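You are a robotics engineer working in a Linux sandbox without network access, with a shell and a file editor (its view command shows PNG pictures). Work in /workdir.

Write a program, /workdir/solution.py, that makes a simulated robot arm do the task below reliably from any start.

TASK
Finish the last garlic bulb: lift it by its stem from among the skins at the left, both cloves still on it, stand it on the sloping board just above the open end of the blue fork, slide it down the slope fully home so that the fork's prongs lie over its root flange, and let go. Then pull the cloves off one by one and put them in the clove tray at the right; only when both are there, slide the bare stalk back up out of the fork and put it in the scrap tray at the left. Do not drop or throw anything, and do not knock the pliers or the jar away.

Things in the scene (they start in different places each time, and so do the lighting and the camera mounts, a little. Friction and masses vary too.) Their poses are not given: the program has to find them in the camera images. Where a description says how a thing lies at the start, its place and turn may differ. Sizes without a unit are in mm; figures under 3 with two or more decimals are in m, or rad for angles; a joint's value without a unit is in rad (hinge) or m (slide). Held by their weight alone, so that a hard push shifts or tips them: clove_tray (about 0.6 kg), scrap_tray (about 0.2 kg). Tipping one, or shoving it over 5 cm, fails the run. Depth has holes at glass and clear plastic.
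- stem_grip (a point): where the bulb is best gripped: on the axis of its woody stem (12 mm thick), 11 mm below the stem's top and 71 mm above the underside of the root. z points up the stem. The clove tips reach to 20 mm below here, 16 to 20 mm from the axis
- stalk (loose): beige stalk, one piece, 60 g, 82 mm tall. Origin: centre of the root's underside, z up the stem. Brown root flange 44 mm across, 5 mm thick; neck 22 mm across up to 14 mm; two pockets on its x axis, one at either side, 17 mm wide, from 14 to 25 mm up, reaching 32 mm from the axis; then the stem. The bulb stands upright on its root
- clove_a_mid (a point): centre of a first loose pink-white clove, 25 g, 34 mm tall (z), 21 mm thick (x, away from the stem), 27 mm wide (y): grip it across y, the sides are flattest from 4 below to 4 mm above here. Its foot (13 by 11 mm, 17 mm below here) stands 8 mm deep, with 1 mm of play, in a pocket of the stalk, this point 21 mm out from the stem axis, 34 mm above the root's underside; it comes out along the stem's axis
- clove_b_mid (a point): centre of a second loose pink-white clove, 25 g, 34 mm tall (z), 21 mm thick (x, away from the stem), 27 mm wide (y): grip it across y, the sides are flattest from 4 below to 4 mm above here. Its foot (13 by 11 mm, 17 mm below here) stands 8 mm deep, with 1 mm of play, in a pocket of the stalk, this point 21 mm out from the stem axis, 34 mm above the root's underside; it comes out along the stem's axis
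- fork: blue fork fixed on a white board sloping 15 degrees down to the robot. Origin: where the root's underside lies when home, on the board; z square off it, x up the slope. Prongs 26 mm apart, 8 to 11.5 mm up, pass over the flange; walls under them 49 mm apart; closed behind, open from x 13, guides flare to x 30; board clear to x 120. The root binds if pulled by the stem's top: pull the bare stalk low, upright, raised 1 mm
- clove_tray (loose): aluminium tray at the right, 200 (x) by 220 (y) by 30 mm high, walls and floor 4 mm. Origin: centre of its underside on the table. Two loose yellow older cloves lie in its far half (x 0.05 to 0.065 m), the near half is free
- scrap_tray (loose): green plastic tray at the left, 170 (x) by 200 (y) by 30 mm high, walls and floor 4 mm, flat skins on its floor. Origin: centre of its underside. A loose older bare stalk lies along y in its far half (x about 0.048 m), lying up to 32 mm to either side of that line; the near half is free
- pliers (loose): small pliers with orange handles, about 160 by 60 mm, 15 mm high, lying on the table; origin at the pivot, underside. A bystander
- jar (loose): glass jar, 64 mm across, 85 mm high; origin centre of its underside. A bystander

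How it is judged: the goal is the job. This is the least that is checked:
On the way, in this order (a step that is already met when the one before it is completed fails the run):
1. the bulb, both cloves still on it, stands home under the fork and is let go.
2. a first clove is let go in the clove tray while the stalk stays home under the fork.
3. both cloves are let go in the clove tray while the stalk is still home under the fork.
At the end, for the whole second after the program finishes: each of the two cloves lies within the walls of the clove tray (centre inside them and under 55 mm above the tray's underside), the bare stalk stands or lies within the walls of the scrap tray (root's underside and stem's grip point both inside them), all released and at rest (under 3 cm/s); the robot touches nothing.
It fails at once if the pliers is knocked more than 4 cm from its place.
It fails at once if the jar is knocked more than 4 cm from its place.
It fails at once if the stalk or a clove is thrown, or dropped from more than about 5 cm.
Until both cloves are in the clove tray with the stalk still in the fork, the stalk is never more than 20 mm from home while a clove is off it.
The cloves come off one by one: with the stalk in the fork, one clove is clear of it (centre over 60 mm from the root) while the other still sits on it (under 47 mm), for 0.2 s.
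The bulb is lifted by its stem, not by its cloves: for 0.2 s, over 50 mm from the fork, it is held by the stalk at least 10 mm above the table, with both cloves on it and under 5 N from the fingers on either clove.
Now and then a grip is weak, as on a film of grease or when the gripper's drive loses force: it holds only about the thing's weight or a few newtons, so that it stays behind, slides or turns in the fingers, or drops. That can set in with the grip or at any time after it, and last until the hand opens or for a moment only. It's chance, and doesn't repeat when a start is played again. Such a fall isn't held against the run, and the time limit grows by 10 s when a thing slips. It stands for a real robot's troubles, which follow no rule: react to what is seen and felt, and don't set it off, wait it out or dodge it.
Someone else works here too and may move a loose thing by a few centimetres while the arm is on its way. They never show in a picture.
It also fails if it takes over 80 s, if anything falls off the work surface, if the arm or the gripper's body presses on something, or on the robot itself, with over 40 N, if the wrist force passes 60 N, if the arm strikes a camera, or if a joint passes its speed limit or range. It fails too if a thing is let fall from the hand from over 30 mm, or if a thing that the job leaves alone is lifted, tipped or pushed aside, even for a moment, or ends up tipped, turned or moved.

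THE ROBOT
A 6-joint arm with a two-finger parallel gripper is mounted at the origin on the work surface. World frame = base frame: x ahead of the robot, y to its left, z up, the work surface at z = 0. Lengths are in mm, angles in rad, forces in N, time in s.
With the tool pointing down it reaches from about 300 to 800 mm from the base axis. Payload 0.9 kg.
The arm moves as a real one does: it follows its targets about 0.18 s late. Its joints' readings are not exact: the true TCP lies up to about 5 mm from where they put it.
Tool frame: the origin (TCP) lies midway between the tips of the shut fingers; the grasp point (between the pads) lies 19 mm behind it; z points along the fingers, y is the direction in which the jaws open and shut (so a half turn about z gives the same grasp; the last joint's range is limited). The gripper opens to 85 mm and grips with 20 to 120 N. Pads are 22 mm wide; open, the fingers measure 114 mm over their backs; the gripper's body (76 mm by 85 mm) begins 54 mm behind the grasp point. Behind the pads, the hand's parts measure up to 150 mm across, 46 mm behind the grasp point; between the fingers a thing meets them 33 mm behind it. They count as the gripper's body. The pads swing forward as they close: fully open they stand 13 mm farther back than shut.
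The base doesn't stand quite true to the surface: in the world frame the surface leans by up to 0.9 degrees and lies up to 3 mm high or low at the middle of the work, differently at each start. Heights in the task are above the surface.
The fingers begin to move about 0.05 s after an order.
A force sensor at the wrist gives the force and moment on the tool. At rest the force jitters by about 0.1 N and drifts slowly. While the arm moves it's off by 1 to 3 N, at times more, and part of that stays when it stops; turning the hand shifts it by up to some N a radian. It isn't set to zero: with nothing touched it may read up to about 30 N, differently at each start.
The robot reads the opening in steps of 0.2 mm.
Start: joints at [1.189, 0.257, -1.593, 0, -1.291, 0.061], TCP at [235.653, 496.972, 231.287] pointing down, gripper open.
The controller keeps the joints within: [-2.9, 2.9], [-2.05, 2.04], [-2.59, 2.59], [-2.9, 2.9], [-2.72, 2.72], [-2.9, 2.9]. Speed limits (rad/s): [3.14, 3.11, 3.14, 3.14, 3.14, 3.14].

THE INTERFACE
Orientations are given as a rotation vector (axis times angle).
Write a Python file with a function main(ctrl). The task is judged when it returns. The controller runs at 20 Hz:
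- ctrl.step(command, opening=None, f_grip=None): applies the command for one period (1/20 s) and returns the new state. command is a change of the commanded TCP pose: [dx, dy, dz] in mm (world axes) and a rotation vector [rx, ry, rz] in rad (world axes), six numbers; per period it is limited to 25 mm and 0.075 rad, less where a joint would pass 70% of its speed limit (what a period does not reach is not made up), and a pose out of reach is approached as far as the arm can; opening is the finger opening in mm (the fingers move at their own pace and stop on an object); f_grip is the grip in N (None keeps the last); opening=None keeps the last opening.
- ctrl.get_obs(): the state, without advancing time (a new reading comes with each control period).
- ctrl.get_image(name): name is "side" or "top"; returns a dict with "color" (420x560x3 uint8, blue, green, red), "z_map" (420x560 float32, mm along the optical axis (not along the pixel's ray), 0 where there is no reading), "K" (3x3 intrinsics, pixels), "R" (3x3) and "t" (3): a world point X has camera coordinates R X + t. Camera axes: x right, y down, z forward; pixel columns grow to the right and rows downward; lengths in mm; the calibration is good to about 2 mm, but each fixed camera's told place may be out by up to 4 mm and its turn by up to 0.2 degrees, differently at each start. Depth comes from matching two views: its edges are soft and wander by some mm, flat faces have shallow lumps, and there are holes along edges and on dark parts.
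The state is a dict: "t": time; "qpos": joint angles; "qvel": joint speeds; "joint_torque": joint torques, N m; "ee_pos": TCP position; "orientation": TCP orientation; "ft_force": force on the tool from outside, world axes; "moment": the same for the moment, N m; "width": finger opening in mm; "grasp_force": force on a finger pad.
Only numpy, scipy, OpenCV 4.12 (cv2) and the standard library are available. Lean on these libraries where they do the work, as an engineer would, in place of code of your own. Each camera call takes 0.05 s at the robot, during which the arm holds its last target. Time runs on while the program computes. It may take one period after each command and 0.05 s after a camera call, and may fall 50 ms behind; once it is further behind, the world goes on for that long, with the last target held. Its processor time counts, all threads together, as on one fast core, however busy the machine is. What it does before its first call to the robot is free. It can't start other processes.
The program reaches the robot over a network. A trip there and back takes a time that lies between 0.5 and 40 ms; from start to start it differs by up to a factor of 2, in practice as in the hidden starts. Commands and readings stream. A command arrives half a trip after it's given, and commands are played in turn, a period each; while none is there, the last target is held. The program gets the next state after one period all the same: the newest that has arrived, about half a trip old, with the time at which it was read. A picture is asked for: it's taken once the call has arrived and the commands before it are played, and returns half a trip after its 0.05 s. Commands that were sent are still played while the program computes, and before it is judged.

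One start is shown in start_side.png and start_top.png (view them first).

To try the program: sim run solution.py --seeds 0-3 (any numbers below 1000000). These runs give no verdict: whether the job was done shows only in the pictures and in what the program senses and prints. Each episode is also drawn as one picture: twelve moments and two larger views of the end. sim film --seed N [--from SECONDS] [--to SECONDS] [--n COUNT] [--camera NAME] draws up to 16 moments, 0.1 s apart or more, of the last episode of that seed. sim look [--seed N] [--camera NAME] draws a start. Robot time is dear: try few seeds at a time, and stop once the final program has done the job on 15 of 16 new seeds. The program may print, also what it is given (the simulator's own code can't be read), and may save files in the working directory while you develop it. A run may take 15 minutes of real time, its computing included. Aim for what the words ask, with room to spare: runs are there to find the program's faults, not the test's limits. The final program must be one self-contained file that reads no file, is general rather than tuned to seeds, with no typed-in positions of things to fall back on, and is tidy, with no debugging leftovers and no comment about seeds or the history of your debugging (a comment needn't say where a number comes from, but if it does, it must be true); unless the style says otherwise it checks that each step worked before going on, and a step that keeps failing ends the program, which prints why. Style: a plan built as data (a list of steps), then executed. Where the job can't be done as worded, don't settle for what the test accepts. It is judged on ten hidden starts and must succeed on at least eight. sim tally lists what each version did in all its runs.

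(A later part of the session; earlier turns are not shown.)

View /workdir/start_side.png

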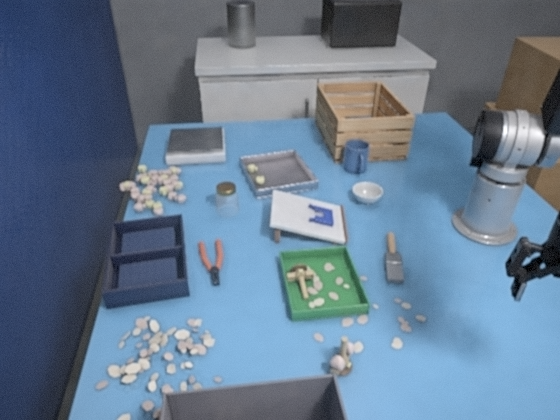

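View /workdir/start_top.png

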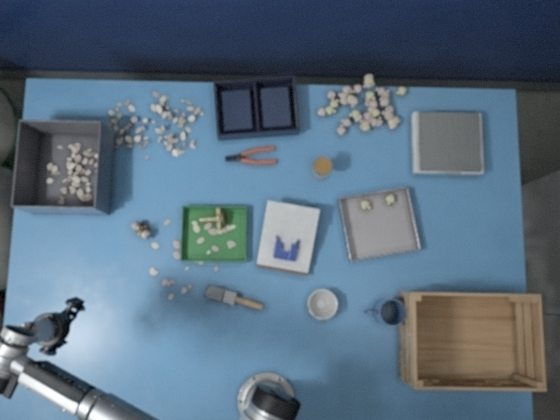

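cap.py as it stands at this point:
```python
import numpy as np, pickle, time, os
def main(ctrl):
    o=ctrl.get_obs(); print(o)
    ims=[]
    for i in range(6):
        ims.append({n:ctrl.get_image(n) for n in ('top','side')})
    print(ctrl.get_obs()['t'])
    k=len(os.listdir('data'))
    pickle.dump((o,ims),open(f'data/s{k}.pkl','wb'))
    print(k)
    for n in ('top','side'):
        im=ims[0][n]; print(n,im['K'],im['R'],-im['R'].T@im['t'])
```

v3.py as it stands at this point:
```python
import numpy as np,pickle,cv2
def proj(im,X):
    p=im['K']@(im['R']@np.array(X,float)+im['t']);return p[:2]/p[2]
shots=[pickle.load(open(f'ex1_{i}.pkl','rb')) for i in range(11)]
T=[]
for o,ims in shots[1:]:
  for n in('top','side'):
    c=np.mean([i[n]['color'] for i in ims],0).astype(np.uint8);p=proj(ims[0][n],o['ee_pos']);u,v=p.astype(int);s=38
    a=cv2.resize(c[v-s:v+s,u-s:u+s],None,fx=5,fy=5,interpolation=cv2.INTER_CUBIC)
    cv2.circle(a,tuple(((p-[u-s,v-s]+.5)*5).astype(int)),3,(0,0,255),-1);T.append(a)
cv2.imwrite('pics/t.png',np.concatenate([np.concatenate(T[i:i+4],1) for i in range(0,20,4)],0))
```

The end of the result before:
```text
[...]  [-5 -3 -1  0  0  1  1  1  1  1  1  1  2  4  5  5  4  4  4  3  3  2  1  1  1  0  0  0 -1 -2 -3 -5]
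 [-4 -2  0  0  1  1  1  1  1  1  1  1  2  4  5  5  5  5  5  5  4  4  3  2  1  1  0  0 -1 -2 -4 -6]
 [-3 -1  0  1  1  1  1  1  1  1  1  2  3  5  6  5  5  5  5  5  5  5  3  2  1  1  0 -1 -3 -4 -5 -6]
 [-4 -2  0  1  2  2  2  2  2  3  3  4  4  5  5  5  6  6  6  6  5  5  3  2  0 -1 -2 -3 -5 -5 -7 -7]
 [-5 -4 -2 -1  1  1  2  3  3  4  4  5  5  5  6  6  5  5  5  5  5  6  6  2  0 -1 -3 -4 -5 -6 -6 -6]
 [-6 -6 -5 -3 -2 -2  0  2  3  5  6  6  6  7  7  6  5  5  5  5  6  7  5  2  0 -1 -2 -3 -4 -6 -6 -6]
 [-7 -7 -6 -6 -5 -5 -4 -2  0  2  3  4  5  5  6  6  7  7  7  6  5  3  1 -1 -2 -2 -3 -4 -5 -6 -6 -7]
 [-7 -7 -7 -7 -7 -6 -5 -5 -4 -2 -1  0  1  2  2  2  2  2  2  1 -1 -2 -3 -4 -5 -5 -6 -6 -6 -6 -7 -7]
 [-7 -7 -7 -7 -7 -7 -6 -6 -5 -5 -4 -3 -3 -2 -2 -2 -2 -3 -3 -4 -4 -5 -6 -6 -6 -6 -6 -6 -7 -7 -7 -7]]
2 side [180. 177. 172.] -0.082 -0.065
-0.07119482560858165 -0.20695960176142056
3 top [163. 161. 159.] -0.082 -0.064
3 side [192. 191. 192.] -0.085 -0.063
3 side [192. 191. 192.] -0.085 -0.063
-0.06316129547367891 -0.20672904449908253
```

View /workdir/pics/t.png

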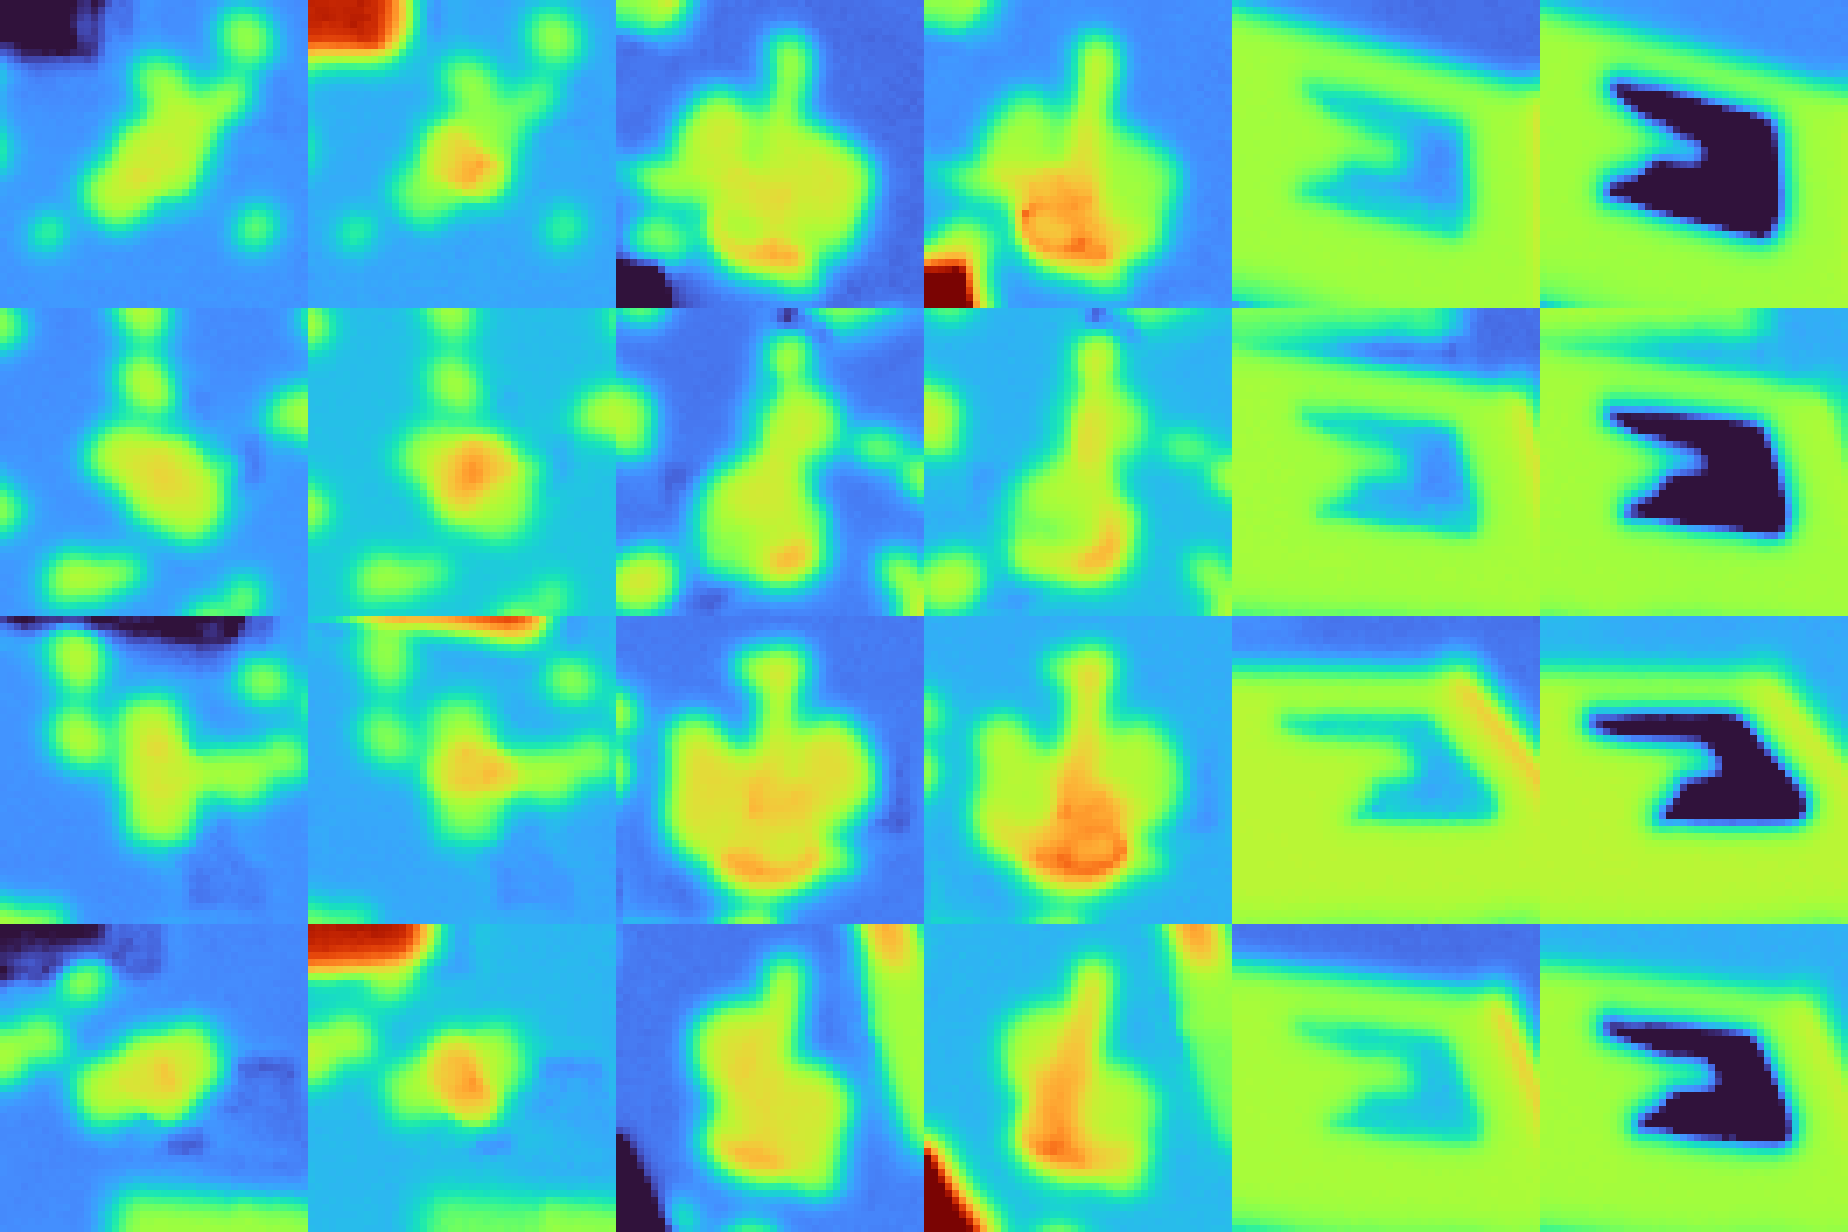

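```bash
cd /workdir; cat > per.py <<'E'
import cv2
import numpy as np
from scipy import ndimage, optimize
from scipy.spatial.transform import Rotation as Rot

cv2.setNumThreads(1)

X, Y, Z = np.eye(3)
SLOPE = np.radians(15)


class StepFailed(Exception):
    pass


class Frame:
    """A rigid pose: origin p (mm) and rotation R."""

    def __init__(self, p, R=Rot.identity()):
        self.p, self.R = np.array(p, float), R

    def __call__(self, points):
        return self.R.apply(points) + self.p

    def local(self, points):
        return self.R.inv().apply(np.asarray(points) - self.p)

    def moved(self, x=0, y=0, z=0, yaw=0, pitch=0):
        """This pose shifted along and then turned about its own axes."""
        return Frame(self([x, y, z]), self.R * Rot.from_euler("ZY", [yaw, pitch]))

    def yaw_of(self, other):
        x = self.R.inv().apply(other.R.apply(X))
        return np.arctan2(x[1], x[0])


def box(x, y, z):
    return np.array([(a, b, c) for a in x for b in y for c in z], float)


def rings(*sections):
    """Points on level ellipses, each given as (centre x, z, x radius, y radius)."""
    a = np.linspace(0, 2 * np.pi, 16, endpoint=False)
    return np.vstack([np.c_[x + rx * np.cos(a), ry * np.sin(a), np.full(16, z)]
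                      for x, z, rx, ry in sections])


ROOT, WOOD, CLOVE = range(3)
BULB_CHROMA = np.array([(.06, .075), (.025, .055), (.032, .005)])
CLOVE_SHAPE = rings((21, 25, 8, 9), (21, 30, 10.5, 13.5), (21, 38, 10.5, 13.5), (19.5, 45, 6.5, 8), (18, 51, 2, 2))
STALK = [(ROOT, rings((0, 0, 22, 22), (0, 5, 22, 22))),
         (WOOD, rings((0, 5, 11, 11), (0, 14, 11, 11))),
         (WOOD, box((-32, 32), (-8.5, 8.5), (14, 25))),
         (WOOD, rings((0, 25, 6, 6), (0, 52, 6, 6))),
         (WOOD, rings((0, 52, 6, 6), (0, 82, 6, 6)))]
BULB = STALK + [(CLOVE, CLOVE_SHAPE), (CLOVE, CLOVE_SHAPE * (-1, 1, 1))]


def fork_model(half=33, back=-38, slot=-13, tip=33, tipw=4, root=24.5):
    """Convex parts of the fork: the sides (0), then the top (1)."""
    outlines = [[(back, -half), (back, half), (slot, half), (slot, -half)]]
    for s in (-1, 1):
        outlines += [[(slot, 13 * s), (13, 13 * s), (13, half * s), (slot, half * s)],
                     [(13, root * s), (30, tip * s), (30, (tip + tipw) * s), (13, half * s)]]
    return [(kind, np.array([(x, y, z) for x, y in outline for z in heights], float))
            for kind, heights in enumerate([(0, 11.5), (11.5,)]) for outline in outlines]


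class View:
    """Averaged pictures of one camera. `shift` is added to what the camera's own calibration says."""

    def __init__(self, shots, shift=np.zeros(3), white=np.ones(3)):
        self.K, self.R = shots[0]["K"], shots[0]["R"]
        self.eye = shift - self.R.T @ shots[0]["t"]
        self.colour = np.mean([s["color"] for s in shots], 0, dtype=np.float32) / np.float32(white)
        depths = np.array([s["z_map"] for s in shots])
        self.depth = depths.sum(0) / np.maximum((depths > 0).sum(0), 1)

    def chroma(self, window=np.s_[:, :]):
        """Redness and yellowness, independent of brightness."""
        b, g, r = cv2.split(self.colour[window])
        return np.dstack([r - g, g - b]) / (b + g + r + 15)[..., None]

    def project(self, points):
        q = (np.asarray(points) - self.eye) @ (self.K @ self.R).T
        return q[..., :2] / q[..., 2:]

    def rays(self, u, v):
        return np.stack([u, v, np.ones_like(u)], -1) @ np.linalg.inv(self.K).T @ self.R

    def points(self, mask):
        v, u = np.nonzero(mask & (self.depth > 0))
        return self.eye + self.rays(u, v) * self.depth[v, u, None]

    def window(self, points, margin):
        uv = self.project(points)
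        size = np.array(self.depth.shape[::-1])
        u0, v0 = np.clip(uv.min(0) - margin, 0, size - 8).astype(int)
        u1, v1 = np.clip(uv.max(0) + margin + 1, 8, size).astype(int)
        return np.s_[v0:v1, u0:u1]

    def render(self, parts, pose, window, blur, by_distance=True):
        """How much of each pixel of the window each of up to three kinds of part covers."""
        rows, cols = window
        height, width, fine = rows.stop - rows.start, cols.stop - cols.start, 4
        canvas = np.zeros((height * fine, width * fine, 3), np.uint8)
        placed = [(kind, pose(points)) for kind, points in parts]
        if by_distance:
            placed.sort(key=lambda part: -np.linalg.norm(part[1].mean(0) - self.eye))
        for kind, points in placed:
            uv = (self.project(points) - (cols.start, rows.start) + .5) * fine - .5
            hull = cv2.convexHull(np.round(uv * 16).astype(np.int32))
            cv2.fillConvexPoly(canvas, hull, (255 * np.eye(3)[kind]).tolist(), shift=4)
        cover = cv2.resize(canvas, (width, height), interpolation=cv2.INTER_AREA)
        return cv2.GaussianBlur(cover.astype(np.float32) / 255, (0, 0), blur)


def solve(residual, steps, start=None, **options):
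    """Least squares with finite differences wide enough to see past the pixel grid."""
    steps = np.array(steps, float)

    def jacobian(x):
        return np.array([residual(x + d) - residual(x - d) for d in np.diag(steps)]).T / (2 * steps)

    start = np.zeros(len(steps)) if start is None else np.array(start, float)
    # The solver's first stride is as long as its start vector, so it works about an offset.
    fit = optimize.least_squares(lambda x: residual(start + x - 3 * steps), 3 * steps,
                                 lambda x: jacobian(start + x - 3 * steps), x_scale=steps,
                                 max_nfev=12, ftol=2e-3, **options)
    return start + fit.x - 3 * steps, fit.fun


def unexplained(image, cover):
    """What is left of an image after the best flat shades are given to the parts and the ground."""
    basis = np.c_[cover.reshape(-1, 3), np.ones(image.size)]
    return image.ravel() - basis @ np.linalg.lstsq(basis, image.ravel(), rcond=1e-3)[0]


def fit_plane(points, tolerances=(40, 15, 8, 6)):
    """The dominant near-level plane, as a frame over the world's origin."""
    basis = np.c_[points[:, :2], np.ones(len(points))]
    plane = np.array([0, 0, np.median(points[:, 2])])
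    for tolerance in tolerances:
        near = np.abs(basis @ plane - points[:, 2]) < tolerance
        plane = np.linalg.lstsq(basis[near], points[near, 2], rcond=None)[0]
    return Frame([0, 0, plane[2]], Rot.align_vectors([[-plane[0], -plane[1], 1]], [Z])[0])


def find_table(view):
    red, yellow = cv2.split(view.chroma())
    blue = (red < -.05) & (yellow < -.03) & (yellow > -.13)
    blue[::2] = blue[:, ::2] = False
    points = view.points(blue)
    return fit_plane(points[(np.abs(points[:, 2]) < 30) & (np.linalg.norm(points[:, :2], axis=1) < 900)])


def find_fork(top, table):
    """The deep blue patch that is ringed by white; also the board's colour."""
    red, yellow = cv2.split(top.chroma())
    labels, count = ndimage.label(yellow < -.125)
    white = (np.abs(red) < .035) & (np.abs(yellow) < .04)
    best, best_score = None, .6
    for label in np.flatnonzero(np.abs(np.bincount(labels.ravel()) - 450) < 350):
        patch = (labels == label).astype(np.uint8)
        ring = cv2.dilate(patch, np.ones((17, 17))) > cv2.dilate(patch, np.ones((7, 7)))
        if white[ring].mean() > best_score:
            best, best_score = (patch > 0, ring & white), white[ring].mean()
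    if best is None:
        raise StepFailed("the fork is not to be seen")
    patch, ring = best
    centre = table.local(top.points(patch)).mean(0)
    board = table.local(top.points(white))
    board = board[(np.linalg.norm(board[:, :2] - centre[:2] - (25, 0), axis=1) < 70) & (board[:, 2] > 15)]
    rise = np.linalg.lstsq(np.c_[board[:, :2], np.ones(len(board))], board[:, 2], rcond=None)[0]
    pose = table.moved(*centre, yaw=np.arctan2(rise[1], rise[0]), pitch=-SLOPE).moved(x=12)
    pose = pose.moved(z=np.median(pose.local(table(board))[:, 2]))
    return fit_fork(top, pose, table), top.colour[ring].mean(0)


def fit_fork(view, guess, table, turn=True):
    """Slide the fork's model over the board until it matches the blue in the picture."""
    window = view.window(guess(np.vstack([points for _, points in FORK])), 5)
    b, g, r = cv2.split(view.colour[window])
    blueness = b - (g + r) / 2
    up = table.R.apply(Z)

    def pose(x):
        return Frame(guess([x[0], x[1], 0]), Rot.from_rotvec(up * x[2] * turn) * guess.R)

    x, _ = solve(lambda x: unexplained(blueness, view.render(FORK, pose(x), window, 1.6, False)),
                 (1, 1, .03), loss="soft_l1", f_scale=4)
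    return pose(x)
FORK=fork_model()
E
cat > t1.py <<'E'
from per import *
import per,pickle,time
D=[]
for k in range(4):
    o,ims=pickle.load(open(f'data/s{k}.pkl','rb'))
    t0=time.process_time()
    top,side=[View([i[n] for i in ims[:3]]) for n in('top','side')]
    T=find_table(top);Ts=find_table(side)
    f,w=find_fork(top,T)
    print(k,T([500,0,0]).round(1),np.degrees(T.R.as_rotvec()).round(2),Ts([500,0,0]).round(1),np.degrees(Ts.R.as_rotvec()).round(2))
    fs=fit_fork(side,f,T)
    print('  ',f.p.round(1),T.local(f.p)[2].round(1),np.degrees(T.yaw_of(f)).round(1),f.local(fs.p).round(1),np.degrees(T.yaw_of(fs)).round(1),w,time.process_time()-t0)
    D+=[(top,f),(side,fs)]
    # rectified top
    g=np.mgrid[130:-70:-.25,90:-90:-.25];P=f(np.c_[g[0].ravel(),g[1].ravel(),np.full(g[0].size,11.5)])
    uv=top.project(P).reshape(*g[0].shape,2).astype(np.float32);r=cv2.remap(top.colour,uv,None,cv2.INTER_CUBIC)
    R=r if k==0 else R+r
R=(R/4).clip(0,255).astype(np.uint8)
for kind,p in FORK[5:]:cv2.polylines(R,[cv2.convexHull(np.int32(np.c_[(90-p[:,1])*4,(130-p[:,0])*4]))],True,(0,0,255))
cv2.imwrite('pics/t.png',R)
def res(x):
    M=fork_model(*x[:6]);out=[]
    for i,(v,f) in enumerate(D):
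        w=v.window(f(np.vstack([p for _,p in FORK])),5);b,g,r=cv2.split(v.colour[w]);y=x[7+3*i:10+3*i]
        out.append(unexplained(b-(g+r)/2,v.render(M,f.moved(y[0],y[1],0,y[2]),w,x[6],False)))
    return np.concatenate(out)
x=[33,-38,-13,33,4,24.5,1.6]+[0]*24
for i in range(2):
  x,r=solve(res,[1]*6+[.1]+[1,1,.03]*8,x,loss='soft_l1',f_scale=4);print(x[:7].round(1),x[7:].reshape(-1,3).round(2),r.std())
E
python3 t1.py
```

View /workdir/pics/t.png

```text
0 [500.   -0.    3.4] [ 0.56 -0.04  0.  ] [500.    0.    2.6] [0.58 0.23 0.  ]
   [486.2  17.9  39.8] 36.3 -11.3 [-2.9  4.  -0. ] -12.2 [167.48558 167.91797 166.25865] 0.10947170399999995
1 [500.    0.   -1.1] [0.19 0.8  0.  ] [ 4.999e+02 -0.000e+00  3.000e-01] [-0.11  0.83  0.  ]
   [543.9 -19.5  34.5] 36.3 -1.6 [ 3.7 -5.8 -0. ] -3.0 [169.76245 166.68105 163.54109] 0.252852654
2 [499.9  -0.    4.6] [ 0.12 -0.82  0.  ] [499.9   0.   -1.6] [-0.03 -0.86  0.  ]
   [520.3   2.6  41.6] 36.7 15.8 [10.8 21.8  0. ] 14.8 [146.00552 146.79709 144.93358] 0.2992276709999999
3 [ 5.e+02 -0.e+00  1.e-01] [ 0.59 -0.31  0.  ] [500.   -0.   -4.9] [ 0.63 -0.36  0.  ]
   [532.3 -21.6  35.1] 35.0 4.1 [ 4.7 14.   0. ] 3.7 [154.09845 150.63155 148.76627] 0.2226536819999998
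[ 33.4 -34.1 -10.7  34.5  -3.3  20.4   2. ] [[-3.55  0.08  0.  ]
 [-3.53  0.41 -0.  ]
 [-3.99 -0.08 -0.01]
 [-2.44  1.42  0.01]
 [-3.54 -0.03 -0.01]
 [-5.33 -3.79  0.  ]
 [-3.42  0.01  0.  ]
 [-4.12 -1.96 -0.01]] 7.514104242599703
[ 33.4 -34.1 -10.7  34.5  -3.3  20.4   2. ] [[-3.55  0.08  0.  ]
 [-3.53  0.41 -0.  ]
 [-3.99 -0.08 -0.01]
 [-2.44  1.42  0.01]
 [-3.54 -0.03 -0.01]
 [-5.33 -3.79  0.  ]
 [-3.42  0.01  0.  ]
 [-4.12 -1.96 -0.01]] 7.5141041315937604
```

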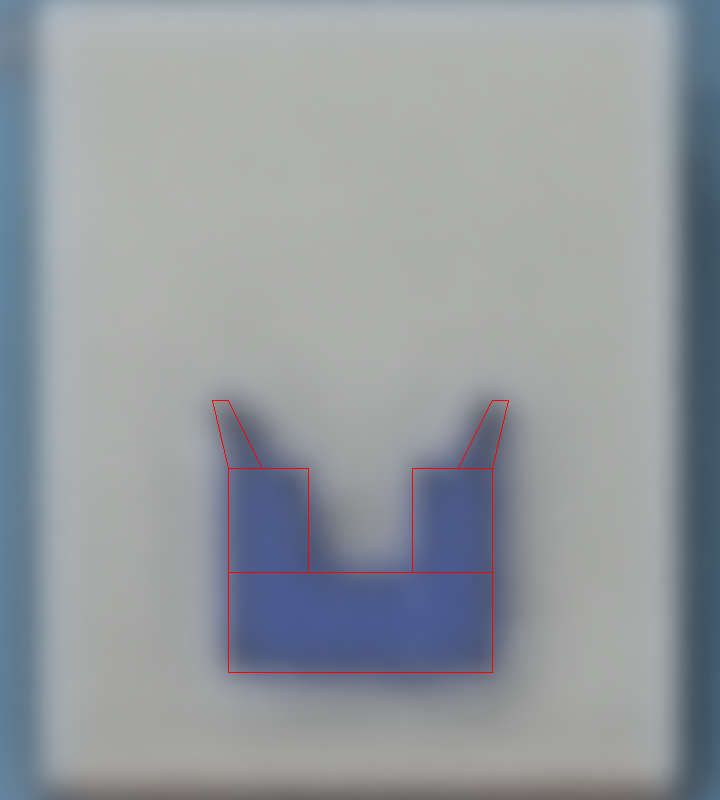

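```bash
cd /workdir; python3 - <<'E'
s=open('per.py').read()
a=s.index('def fork_model');b=s.index('class View')
s=s[:a]+'''def fork_model(half=33, back=-38, slot=-13, tip=31, tipw=4, gh=11.5):
    """Convex parts of the fork: the sides (0), then the top (1)."""
    def prism(outline,hs): return np.array([(x,y,z) for x,y in outline for z in hs],float)
    P=[(0,box((back,-23),(-half,half),(0,11.5)))];T=[(1,box((back,slot),(-half,half),(11.5,)))]
    P+=[(0,box((back,slot),(-half,half),(8,11.5)))]
    for s in (-1, 1):
        P+=[(0,box((back,13),(24.5*s,half*s),(0,11.5))),(0,box((back,13),(13*s,half*s),(8,11.5))),
            (2,prism([(13, 24.5 * s), (30, tip * s), (29, (tip + tipw) * s), (12, (24.5+tipw) * s)],(0,gh)))]
        T+=[(1,box((back,13),(13*s,half*s),(11.5,)))]
    return sorted(P,key=lambda p:-p[0])+T


'''+s[b:]
a=s.index('def fit_fork');b=s.index('FORK=fork')
s=s[:a]+'''def fit_fork(view, guess, table, turn=True):
    """Slide the fork's model over the board until it matches the blue in the picture."""
    up = table.R.apply(Z)
    for _ in range(2):
        window = view.window(guess(np.vstack([points for _, points in FORK])), 6)
        near = view.render(FORK, guess, window, 1.8, False).sum(2) > .015
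        b, g, r = cv2.split(view.colour[window])
        blueness = (b - (g + r) / 2)[near]

        def pose(x):
            return Frame(guess([x[0], x[1], 0]), Rot.from_rotvec(up * x[2] * turn) * guess.R)

        x, _ = solve(lambda x: unexplained(blueness, view.render(FORK, pose(x), window, 1.8, False)[near]),
                     (1, 1, .03), loss="soft_l1", f_scale=4)
        guess = pose(x)
    return guess
'''+s[b:]
open('per.py','w').write(s)
s=open('t1.py').read()
s=s[:s.index('    # rect')].replace("fs=fit_fork(side,f,T)","fs=fit_fork(side,fit_fork(side,f,T),T)")+'''
for mode in 'CL':
  def res(x,show=False):
    M=fork_model(*x[:6]);out=[];I=[]
    for i,(v,f) in enumerate(D):
        w=v.window(f(np.vstack([p for _,p in FORK])),6);b,g,r=cv2.split(v.colour[w]);y=x[7+3*i:10+3*i]
        near=v.render(FORK,f,w,1.8,False).sum(2)>.015
        e=unexplained((b-(g+r)/2 if mode=='C' else r)[near],v.render(M,f.moved(y[0],y[1],0,y[2]),w,x[6],False)[near]);out.append(e)
        im=np.zeros(near.shape);im[near]=e;c=np.zeros((45,45));c[:im.shape[0],:im.shape[1]]=im[:45,:45];I.append(c)
    return np.hstack(I) if show else np.concatenate(out)
  x=[33,-38,-13,31,4,11.5,1.8 if mode=='C' else 1]+[0]*24
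  for i in range(2):
    x,r=solve(res,[1]*6+[.1]+[1,1,.03]*8,x,loss='soft_l1',f_scale=4)
  print(x[:7].round(1),x[7:].reshape(-1,3).round(2),r.std())
  I=res(x,True) if mode=='C' else np.vstack([I,res(x,True)/2])
cv2.imwrite('pics/t.png',cv2.resize(np.clip(I*6+128,0,255).astype(np.uint8),None,fx=5,fy=5,interpolation=0))
'''
open('t1.py','w').write(s)
E
python3 t1.py
```

View /workdir/pics/t.png

```text
0 [500.   -0.    3.4] [ 0.56 -0.04  0.  ] [500.    0.    2.6] [0.58 0.23 0.  ]
   [486.4  17.9  39.9] 36.3 -11.4 [-3.8  0.9  0. ] -11.5 [167.48558 167.91797 166.25865] 0.18560047400000002
1 [500.    0.   -1.1] [0.19 0.8  0.  ] [ 4.999e+02 -0.000e+00  3.000e-01] [-0.11  0.83  0.  ]
   [543.6 -19.4  34.4] 36.3 -1.7 [ 4.4 -7.2  0. ] -2.2 [169.76245 166.68105 163.54109] 0.28082601399999985
2 [499.9  -0.    4.6] [ 0.12 -0.82  0.  ] [499.9   0.   -1.6] [-0.03 -0.86  0.  ]
   [520.8   2.7  41.7] 36.9 15.4 [ 6.3 13.4 -0. ] 16.3 [146.00552 146.79709 144.93358] 0.22737271300000006
3 [ 5.e+02 -0.e+00  1.e-01] [ 0.59 -0.31  0.  ] [500.   -0.   -4.9] [ 0.63 -0.36  0.  ]
   [532.6 -21.5  35.2] 35.1 4.1 [2.7 8.2 0. ] 4.2 [154.09845 150.63155 148.76627] 0.29113048399999997
[ 32.5 -35.1 -12.1  32.5   2.1  14.7   2.2] [[-2.68  0.07  0.01]
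 [-2.56  0.2  -0.  ]
 [-2.24 -0.01  0.  ]
 [-2.62 -0.11 -0.01]
 [-2.55  0.01  0.  ]
 [-2.42  0.45 -0.01]
 [-2.61 -0.07 -0.  ]
 [-2.57  0.29 -0.  ]] 2.1336365775051527
[ 33.3 -36.3  -6.7  33.    1.2  10.3   1.3] [[-2.6  -2.28  0.01]
 [-2.38 -0.2   0.  ]
 [-1.78 -0.73 -0.01]
 [-2.78 -0.42 -0.  ]
 [-6.69 -1.55  0.01]
 [-2.39  0.98 -0.02]
 [-4.23 -1.85  0.01]
 [-2.42  0.31 -0.02]] 9.934694830606011
```

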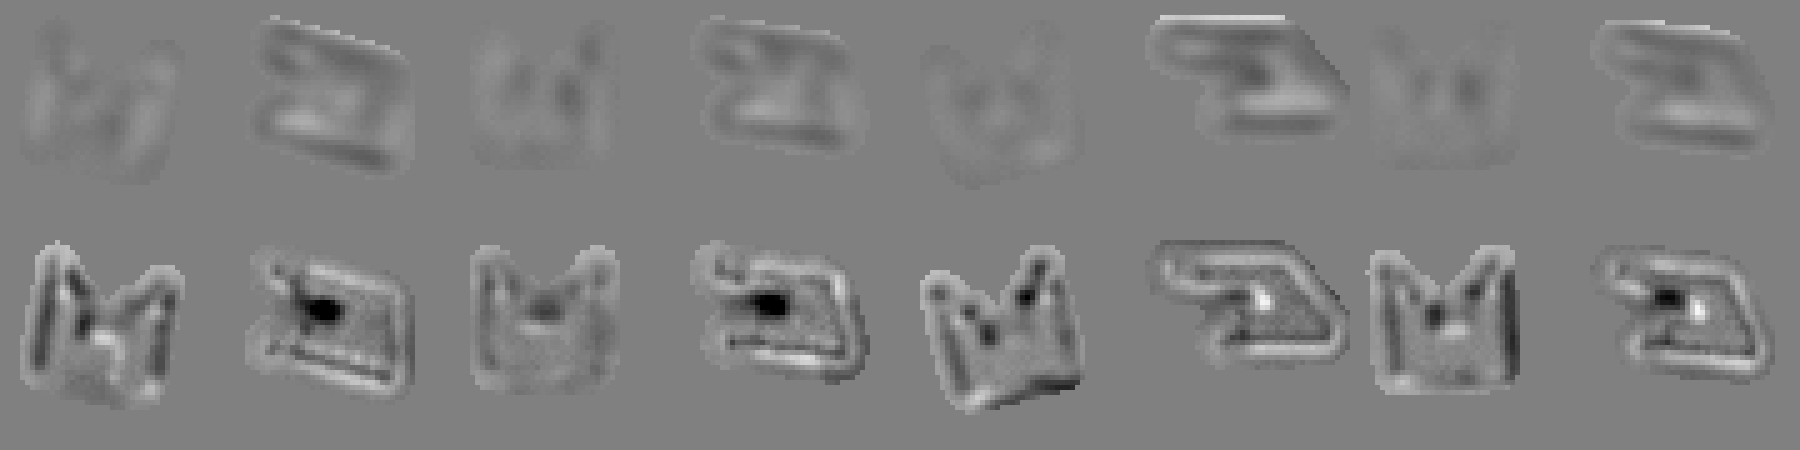

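```bash
cd /workdir; python3 - <<'E'
s=open('per.py').read()
a=s.index('def fork_model');b=s.index('class View')
s=s[:a]+'''SIDES, TOP, GUIDES = range(3)
GUIDE = np.array([(x, y, z) for x, y in [(13, 24.5), (30, 32), (29, 35), (12, 27.5)] for z in (0, 13)])
FORK = [(GUIDES, GUIDE), (GUIDES, GUIDE * (1, -1, 1)),
        (SIDES, box((-35, -23), (-32.5, 32.5), (0, 11.5))),
        (SIDES, box((-35, -12), (-32.5, 32.5), (8, 11.5))),
        *[(SIDES, box((-35, 13), (24.5 * s, 32.5 * s), (0, 11.5))) for s in (-1, 1)],
        *[(SIDES, box((-35, 13), (13 * s, 32.5 * s), (8, 11.5))) for s in (-1, 1)],
        (TOP, box((-35, -12), (-32.5, 32.5), (11.5,))),
        *[(TOP, box((-35, 13), (13 * s, 32.5 * s), (11.5,))) for s in (-1, 1)]]
BOARD = box((-65, 133), (-79, 79), (0,))
SHUT_FINGERS = [(0, box((-11, 11), (-7, 7), (-36, 0)))]
TRAY_SIZE = {"clove tray": (200, 220), "scrap tray": (170, 200)}
BLUR = 2.1


'''+s[b:]
s=s.replace("FORK=fork_model()\n","")
s=s.replace('''    def points(self, mask):''','''    def hit(self, uv, plane, height=0):
        """Where a pixel's ray comes to the given height over a frame's x-y plane."""
        ray = self.rays(*uv)
        return self.eye + ray * (height - plane.local(self.eye)[2]) / (ray @ plane.R.apply(Z))

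    def heights(self, plane):
        v, u = np.indices(self.depth.shape)
        heights = plane.local(self.eye)[2] + self.rays(u, v) @ plane.R.apply(Z) * self.depth
        return np.where(self.depth > 0, heights, np.nan)

    def points(self, mask):''')
a=s.index('def fit_fork')
s=s[:a]+'''def fit_fork(view, guess, table):
    """Slide and turn the fork's model on the board until it matches the blue in the picture."""
    corners = np.vstack([points for _, points in FORK])
    window = view.window(guess(corners), 12)
    blue = view.chroma(window)[..., 1] < -.135
    if blue.sum() < 100:
        raise StepFailed("the fork is not to be seen")
    labels = ndimage.label(blue)[0]
    v, u = ndimage.center_of_mass(labels == np.bincount(labels[blue]).argmax())
    guess = Frame(view.hit((u + window[1].start, v + window[0].start), guess, 10), guess.R).moved(x=13)
    for _ in range(2):
        window = view.window(guess(corners), 6)
        near = view.render(FORK, guess, window, BLUR, False).sum(2) > .04
        b, g, r = cv2.split(view.colour[window])
        blueness = (b - (g + r) / 2)[near]

        def pose(x):
            return Frame(guess([x[0], x[1], 0]), Rot.from_rotvec(table.R.apply(Z) * x[2]) * guess.R)

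        x, _ = solve(lambda x: unexplained(blueness, view.render(FORK, pose(x), window, BLUR, False)[near]),
                     (1, 1, .03), loss="soft_l1", f_scale=4)
        guess = pose(x)
    return guess


def fingertip_offset(side, tool):
    """How far, across the side camera's view, the shut fingertips are seen from where the arm puts them."""
    right, down = side.R[:2]
    offset = np.zeros(3)
    for reach in (11, 7):
        window = side.window([tool.p + offset], reach)
        brightness = side.colour[window].mean(2)
        darkness = np.clip((125 - brightness) / 80, 0, 1)

        def residual(x):
            pose = Frame(tool.p + offset + x[0] * right + x[1] * down, tool.R)
            cover = side.render(SHUT_FINGERS, pose, window, 1.1)[..., 0]
            return (np.clip((cover - .35) / .55, 0, 1) - darkness).ravel()

        starts = [(a, b) for a in range(-12, 13, 4) for b in range(-12, 13, 4)] if reach > 7 else [(0, 0)]
        x, rest = solve(residual, (.8, .8), min(starts, key=lambda x: np.sum(residual(x) ** 2)))
        offset = offset + x[0] * right + x[1] * down
    if rest.std() > .2:
        raise StepFailed("the fingertips are not to be seen against the board")
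    return offset


def find_tray(top, table, name):
    """Match the tray's outline to its colour on a map of the table; whatever is tall may hide it."""
    cell, corner = 4, np.array([200, -650])
    grid = np.moveaxis(np.mgrid[:175, :325], 0, -1) * cell + corner
    uv = top.project(table(np.c_[grid.reshape(-1, 2), np.full(grid.size // 2, 20)]))
    uv = uv.reshape(grid.shape).astype(np.float32)
    red, yellow = cv2.split(cv2.remap(top.chroma(), uv, None, cv2.INTER_LINEAR))
    height = cv2.remap(top.heights(table).astype(np.float32), uv, None, cv2.INTER_NEAREST)
    low = height < 32
    if name == "scrap tray":
        match = (red < -.05) & (yellow > .02)
    else:
        match = (np.abs(red) < .04) & (np.abs(yellow) < .04)
    inside, outside = np.float32(match & low), np.float32((red < -.04) & (yellow < -.035) & (height < 15))
    best_score, best = .3, None
    for yaw in np.radians(np.arange(-30, 31, 3)):
        shape = np.zeros((89, 89), np.uint8)
        corners = cv2.boxPoints(((44, 44), np.array(TRAY_SIZE[name][::-1]) / cell - 1, -np.degrees(yaw)))
        cv2.fillConvexPoly(shape, np.int32(np.round(corners * 8)), 1, shift=3)
        rim = np.float32(shape - cv2.erode(shape, np.ones((11, 11))))
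        ring = np.float32(cv2.dilate(shape, np.ones((11, 11))) - shape)
        score = (cv2.filter2D(inside, -1, (rim + .2 * shape - ring) / (rim + .2 * shape).sum())
                 + cv2.filter2D(outside, -1, .5 * (ring - rim) / ring.sum()))
        _, peak, _, (col, row) = cv2.minMaxLoc(score)
        if peak > best_score:
            best_score, best = peak, table.moved(*grid[row, col], yaw=yaw)
    if best is None:
        raise StepFailed(f"the {name} is not to be seen")
    return best,best_score


class Matcher:
    """Compares a model of the bulb or the stalk, near a given pose, with the colours in some views."""

    def __init__(self, views, backdrops, pose):
        self.patches = []
        for view, backdrop in zip(views, backdrops):
            window = view.window(pose(box((-36, 36), (-36, 36), (0, 82))), 4)
            self.patches.append((view, window, view.chroma(window), backdrop[window]))

    def differences(self, parts, pose):
        for view, window, seen, backdrop in self.patches:
            cover = view.render(parts, pose, window, BLUR)
            total = cover.sum(2, keepdims=True)
            yield seen - cover @ BULB_CHROMA - (1 - total) * backdrop, total[..., 0]

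    def residual(self, parts, pose):
        return np.concatenate([d.ravel() for d, _ in self.differences(parts, pose)]) / .025

    def cost(self, parts, pose):
        return np.log1p(self.residual(parts, pose) ** 2).sum()

    def misfit(self, parts, pose):
        """The colour error inside the model's outline, in the worst view."""
        return max(np.sqrt(np.mean(d[total > .4] ** 2)) for d, total in self.differences(parts, pose))

    def fit(self, parts, pose, free):
        def moved(x):
            return pose.moved(**dict(zip(free, x)))

        steps = [.05 if name in ("yaw", "pitch") else 1 for name in free]
        return moved(solve(lambda x: self.residual(parts, moved(x)), steps, loss="cauchy")[0])
'''
open('per.py','w').write(s)
E
cat > t2.py <<'E'
from per import *
import per,pickle,time
T_=[]
for k in range(4):
    o,ims=pickle.load(open(f'data/s{k}.pkl','rb'))
    sh={n:[i[n] for i in ims[:3]] for n in('top','side')}
    top=View(sh['top']);T=find_table(top);f,w=find_fork(top,T)
    top=View(sh['top'],white=w/180);side=View(sh['side'],white=w/180)
    fs=fit_fork(side,f,T);print(f.local(fs.p).round(1))
    side=View(sh['side'],f.p-fs.p,w/180)
    t0=time.process_time()
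    for n in TRAY_SIZE:
        p,sc=find_tray(top,T,n);print(n,p.p.round(),np.degrees(T.yaw_of(p)).round(),sc,time.process_time()-t0)
    bd=[np.broadcast_to(np.median(v.chroma()[150:400,100:450],(0,1)),(420,560,2)) for v in(top,side)]
    h=top.heights(T);ch=top.chroma()
    lab,n=ndimage.label((ch[...,1]>.025)&(ch[...,0]>0)&(h>22)&(h<100))
    res=[]
    for l in range(1,n+1):
        m=lab==l
        if not 8<m.sum()<250:continue
        v,u=ndimage.center_of_mass(m);p=Frame(top.hit((u,v),T,25),T.R).moved(z=-25)
        M=Matcher([top,side],bd,p);t0=time.process_time()
        p=min((p.moved(yaw=a) for a in np.arange(6)*np.pi/6),key=lambda q:M.cost(BULB,q))
        m0=M.misfit(BULB,p);q=M.fit(BULB,p,('x','y','z','yaw'))
        print('  ',m.sum(),p.p.round(),round(m0,3),p.local(q.p).round(1),np.degrees(T.yaw_of(q)).round(),round(M.misfit(BULB,q),3),round(time.process_time()-t0,2))
        res.append((M.misfit(BULB,q),q))
    q=min(res,key=lambda r:r[0])[1];row=[]
    for v,b in zip((top,side),bd):
        M=Matcher([v],[b],q);r=M.fit(BULB,q,('x','y','yaw'));print('     single',q.local(r.p).round(1),np.degrees(q.yaw_of(r)).round(1))
        u0,v0=v.project(q([0,0,35])).astype(int)-24
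        a=cv2.resize(v.colour[v0:v0+48,u0:u0+48].clip(0,255).astype(np.uint8),None,fx=9,fy=9,interpolation=cv2.INTER_CUBIC)
        for kd,p in BULB:cv2.polylines(a,[cv2.convexHull(np.int32((v.project(q(p))-(u0,v0)+.5)*9))],True,(0,0,255))
        row.append(a)
    T_.append(np.vstack(row))
cv2.imwrite('pics/t.png',np.hstack(T_))
E
python3 t2.py
```

View /workdir/pics/t.png

```text
[ 1.9 30.2 10. ]
clove tray [ 536. -310.    0.] -0.0 1.3587130308151245 0.13694584600000015
scrap tray [556. 330.   7.] -3.0 1.1991113424301147 0.2411518560000001
   43 [ 947. -246.    1.] 0.034 [-0.3  0.9 12.3] 26.0 0.035 0.04
   32 [ 946. -314.    1.] 0.039 [-7.6 -6.  -2.5] 35.0 0.036 0.03
   47 [ 893. -326.    0.] 0.034 [-2.9 -1.4 -9.1] 33.0 0.032 0.03
   11 [ 890. -267.    1.] 0.048 [-19.4  -5.7  10.2] 40.0 0.034 0.07
   242 [756. -83.   3.] 0.077 [ 2.8 19.9 58.9] 118.0 0.061 0.07
   88 [601. 315.   7.] 0.088 [18.  -0.6 20.2] 145.0 0.066 0.11
   43 [424. 206.   5.] 0.055 [-3.5 -1.  18.2] 144.0 0.021 0.18
   49 [ 311. -410.   -1.] 0.058 [-26.1  -3.4  23.8] 125.0 0.044 0.2
     single [-0.9 -1.1 -0. ] 0.6
     single [-0.1  0.8  0. ] 2.5
[13.  23.6 10. ]
clove tray [ 580. -250.   -3.] -6.0 1.3427056074142456 0.18516629299999998
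scrap tray [580. 218.  -2.] -9.0 1.1824495792388916 0.284720949
   36 [ 940. -308.   -8.] 0.036 [-7.5 -4.9  1.9] 32.0 0.034 0.03
   35 [ 935. -238.   -8.] 0.029 [ 1.2 -2.2 15.6] 21.0 0.031 0.05
   53 [ 890. -317.   -8.] 0.032 [-6.  -2.2 -6.2] 33.0 0.03 0.04
   15 [ 883. -261.   -7.] 0.051 [-17.7  -0.5  18.5] 41.0 0.034 0.07
   12 [ 865. -380.   -8.] 0.036 [ 16.4   1.4 -15.2] 30.0 0.034 0.07
   240 [ 776. -121.   -5.] 0.077 [ 6.1 22.2 67.9] 72.0 0.058 0.07
   14 [ 654. -219.   -4.] 0.025 [ 0.3 11.5 18.6] 42.0 0.024 0.06
   41 [629. 197.  -2.] 0.1 [-7.9 21.9 20.3] -32.0 0.08 0.05
   65 [385. 284.   1.] 0.06 [-4.3 -2.8 19.7] 58.0 0.03 0.17
   30 [ 305. -407.    0.] 0.051 [-28.5  -3.7  22.7] 127.0 0.043 0.27
   106 [ 202. -443.    2.] 0.072 [-8.1 36.7  8.3] -45.0 0.04 0.15
   9 [  52. -508.    3.] 0.052 [ -1.9 -13.3   9.4] 126.0 0.055 0.03
   9 [  45. -579.    3.] 0.057 [-12.3 -20.7  -0.9] 140.0 0.06 0.03
     single [ 1. -2. -0.] -2.9
     single [-3.6  6.3 -0. ] -27.9
[26.1 44.7 10. ]
clove tray [ 620. -306.    6.] -6.0 1.3846651315689087 0.13840323600000026
scrap tray [572. 302.   6.] -9.0 1.2221972942352295 0.23958067399999994
   23 [ 941. -316.   10.] 0.039 [-8.4 -7.4 -3.9] 33.0 0.037 0.03
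   28 [ 938. -248.   10.] 0.034 [ 0.9 -3.2  4.8] 24.0 0.034 0.03
   23 [ 892. -325.   10.] 0.036 [-3.1 -3.9 -3.8] 31.0 0.035 0.02
   227 [ 727. -105.    8.] 0.082 [ 6.5 23.4 77.7] 62.0 0.047 0.07
   9 [ 702. -261.    7.] 0.047 [ -7.6   3.4 -21.7] 38.0 0.037 0.05
   75 [620. 283.   7.] 0.097 [17.7 -0.7 26.7] 150.0 0.07 0.04
   27 [418. 245.   4.] 0.052 [-7.9 -0.4 17.9] 95.0 0.035 0.3
   66 [ 310. -413.    1.] 0.052 [-28.3  16.2   6.4] 128.0 0.04 0.25
   15 [ 322. -795.    0.] 0.057 [-3.5 16.3  7.5] 164.0 0.044 0.13
   66 [ 252. -448.    0.] 0.09 [ 35.7 -11.   84.9] -31.0 0.046 0.07
   66 [ 140. -450.   -2.] 0.054 [ 12.8 -21.4   5.1] 142.0 0.047 0.04
     single [ 7.  -1.4  0. ] 6.9
     single [-8.   6.1  0. ] -16.7
[15.  38.2 10. ]
clove tray [ 580. -386.   -3.] -6.0 1.3676456212997437 0.18827868500000022
scrap tray [536. 270.   3.] 9.0 1.1893260478973389 0.2891595530000002
   52 [ 949. -246.    0.] 0.03 [-0.5 -0.7 11.4] 24.0 0.031 0.04
   30 [ 948. -315.   -1.] 0.037 [-6.7 -5.4  1.1] 38.0 0.033 0.03
   37 [ 902. -324.   -1.] 0.035 [-5.  -3.7 -8.2] 32.0 0.034 0.03
   19 [ 892. -269.   -1.] 0.047 [-25.2  -6.6   6.3] 44.0 0.033 0.07
   11 [ 871. -389.   -2.] 0.04 [ 18.4   0.6 -15.9] 31.0 0.035 0.06
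   238 [ 712. -149.   -0.] 0.071 [ 7.9 18.5 66.2] 64.0 0.054 0.07
   14 [ 657. -329.   -2.] 0.036 [-0.8 13.1 23.8] 46.0 0.021 0.05
   98 [584. 268.   3.] 0.089 [16.4  1.2 21.1] 155.0 0.066 0.04
   52 [413. 144.   1.] 0.045 [-2.  -0.8 17.2] 109.0 0.018 0.04
   99 [ 313. -412.   -5.] 0.053 [-17.8   5.2   4. ] 123.0 0.043 0.04
   9 [  52. -535.   -8.] 0.054 [-11.5 -18.7  -0.1] 136.0 0.059 0.03
     single [2. 1. 0.] 2.7
     single [-0. -0.  0.] -0.0
```

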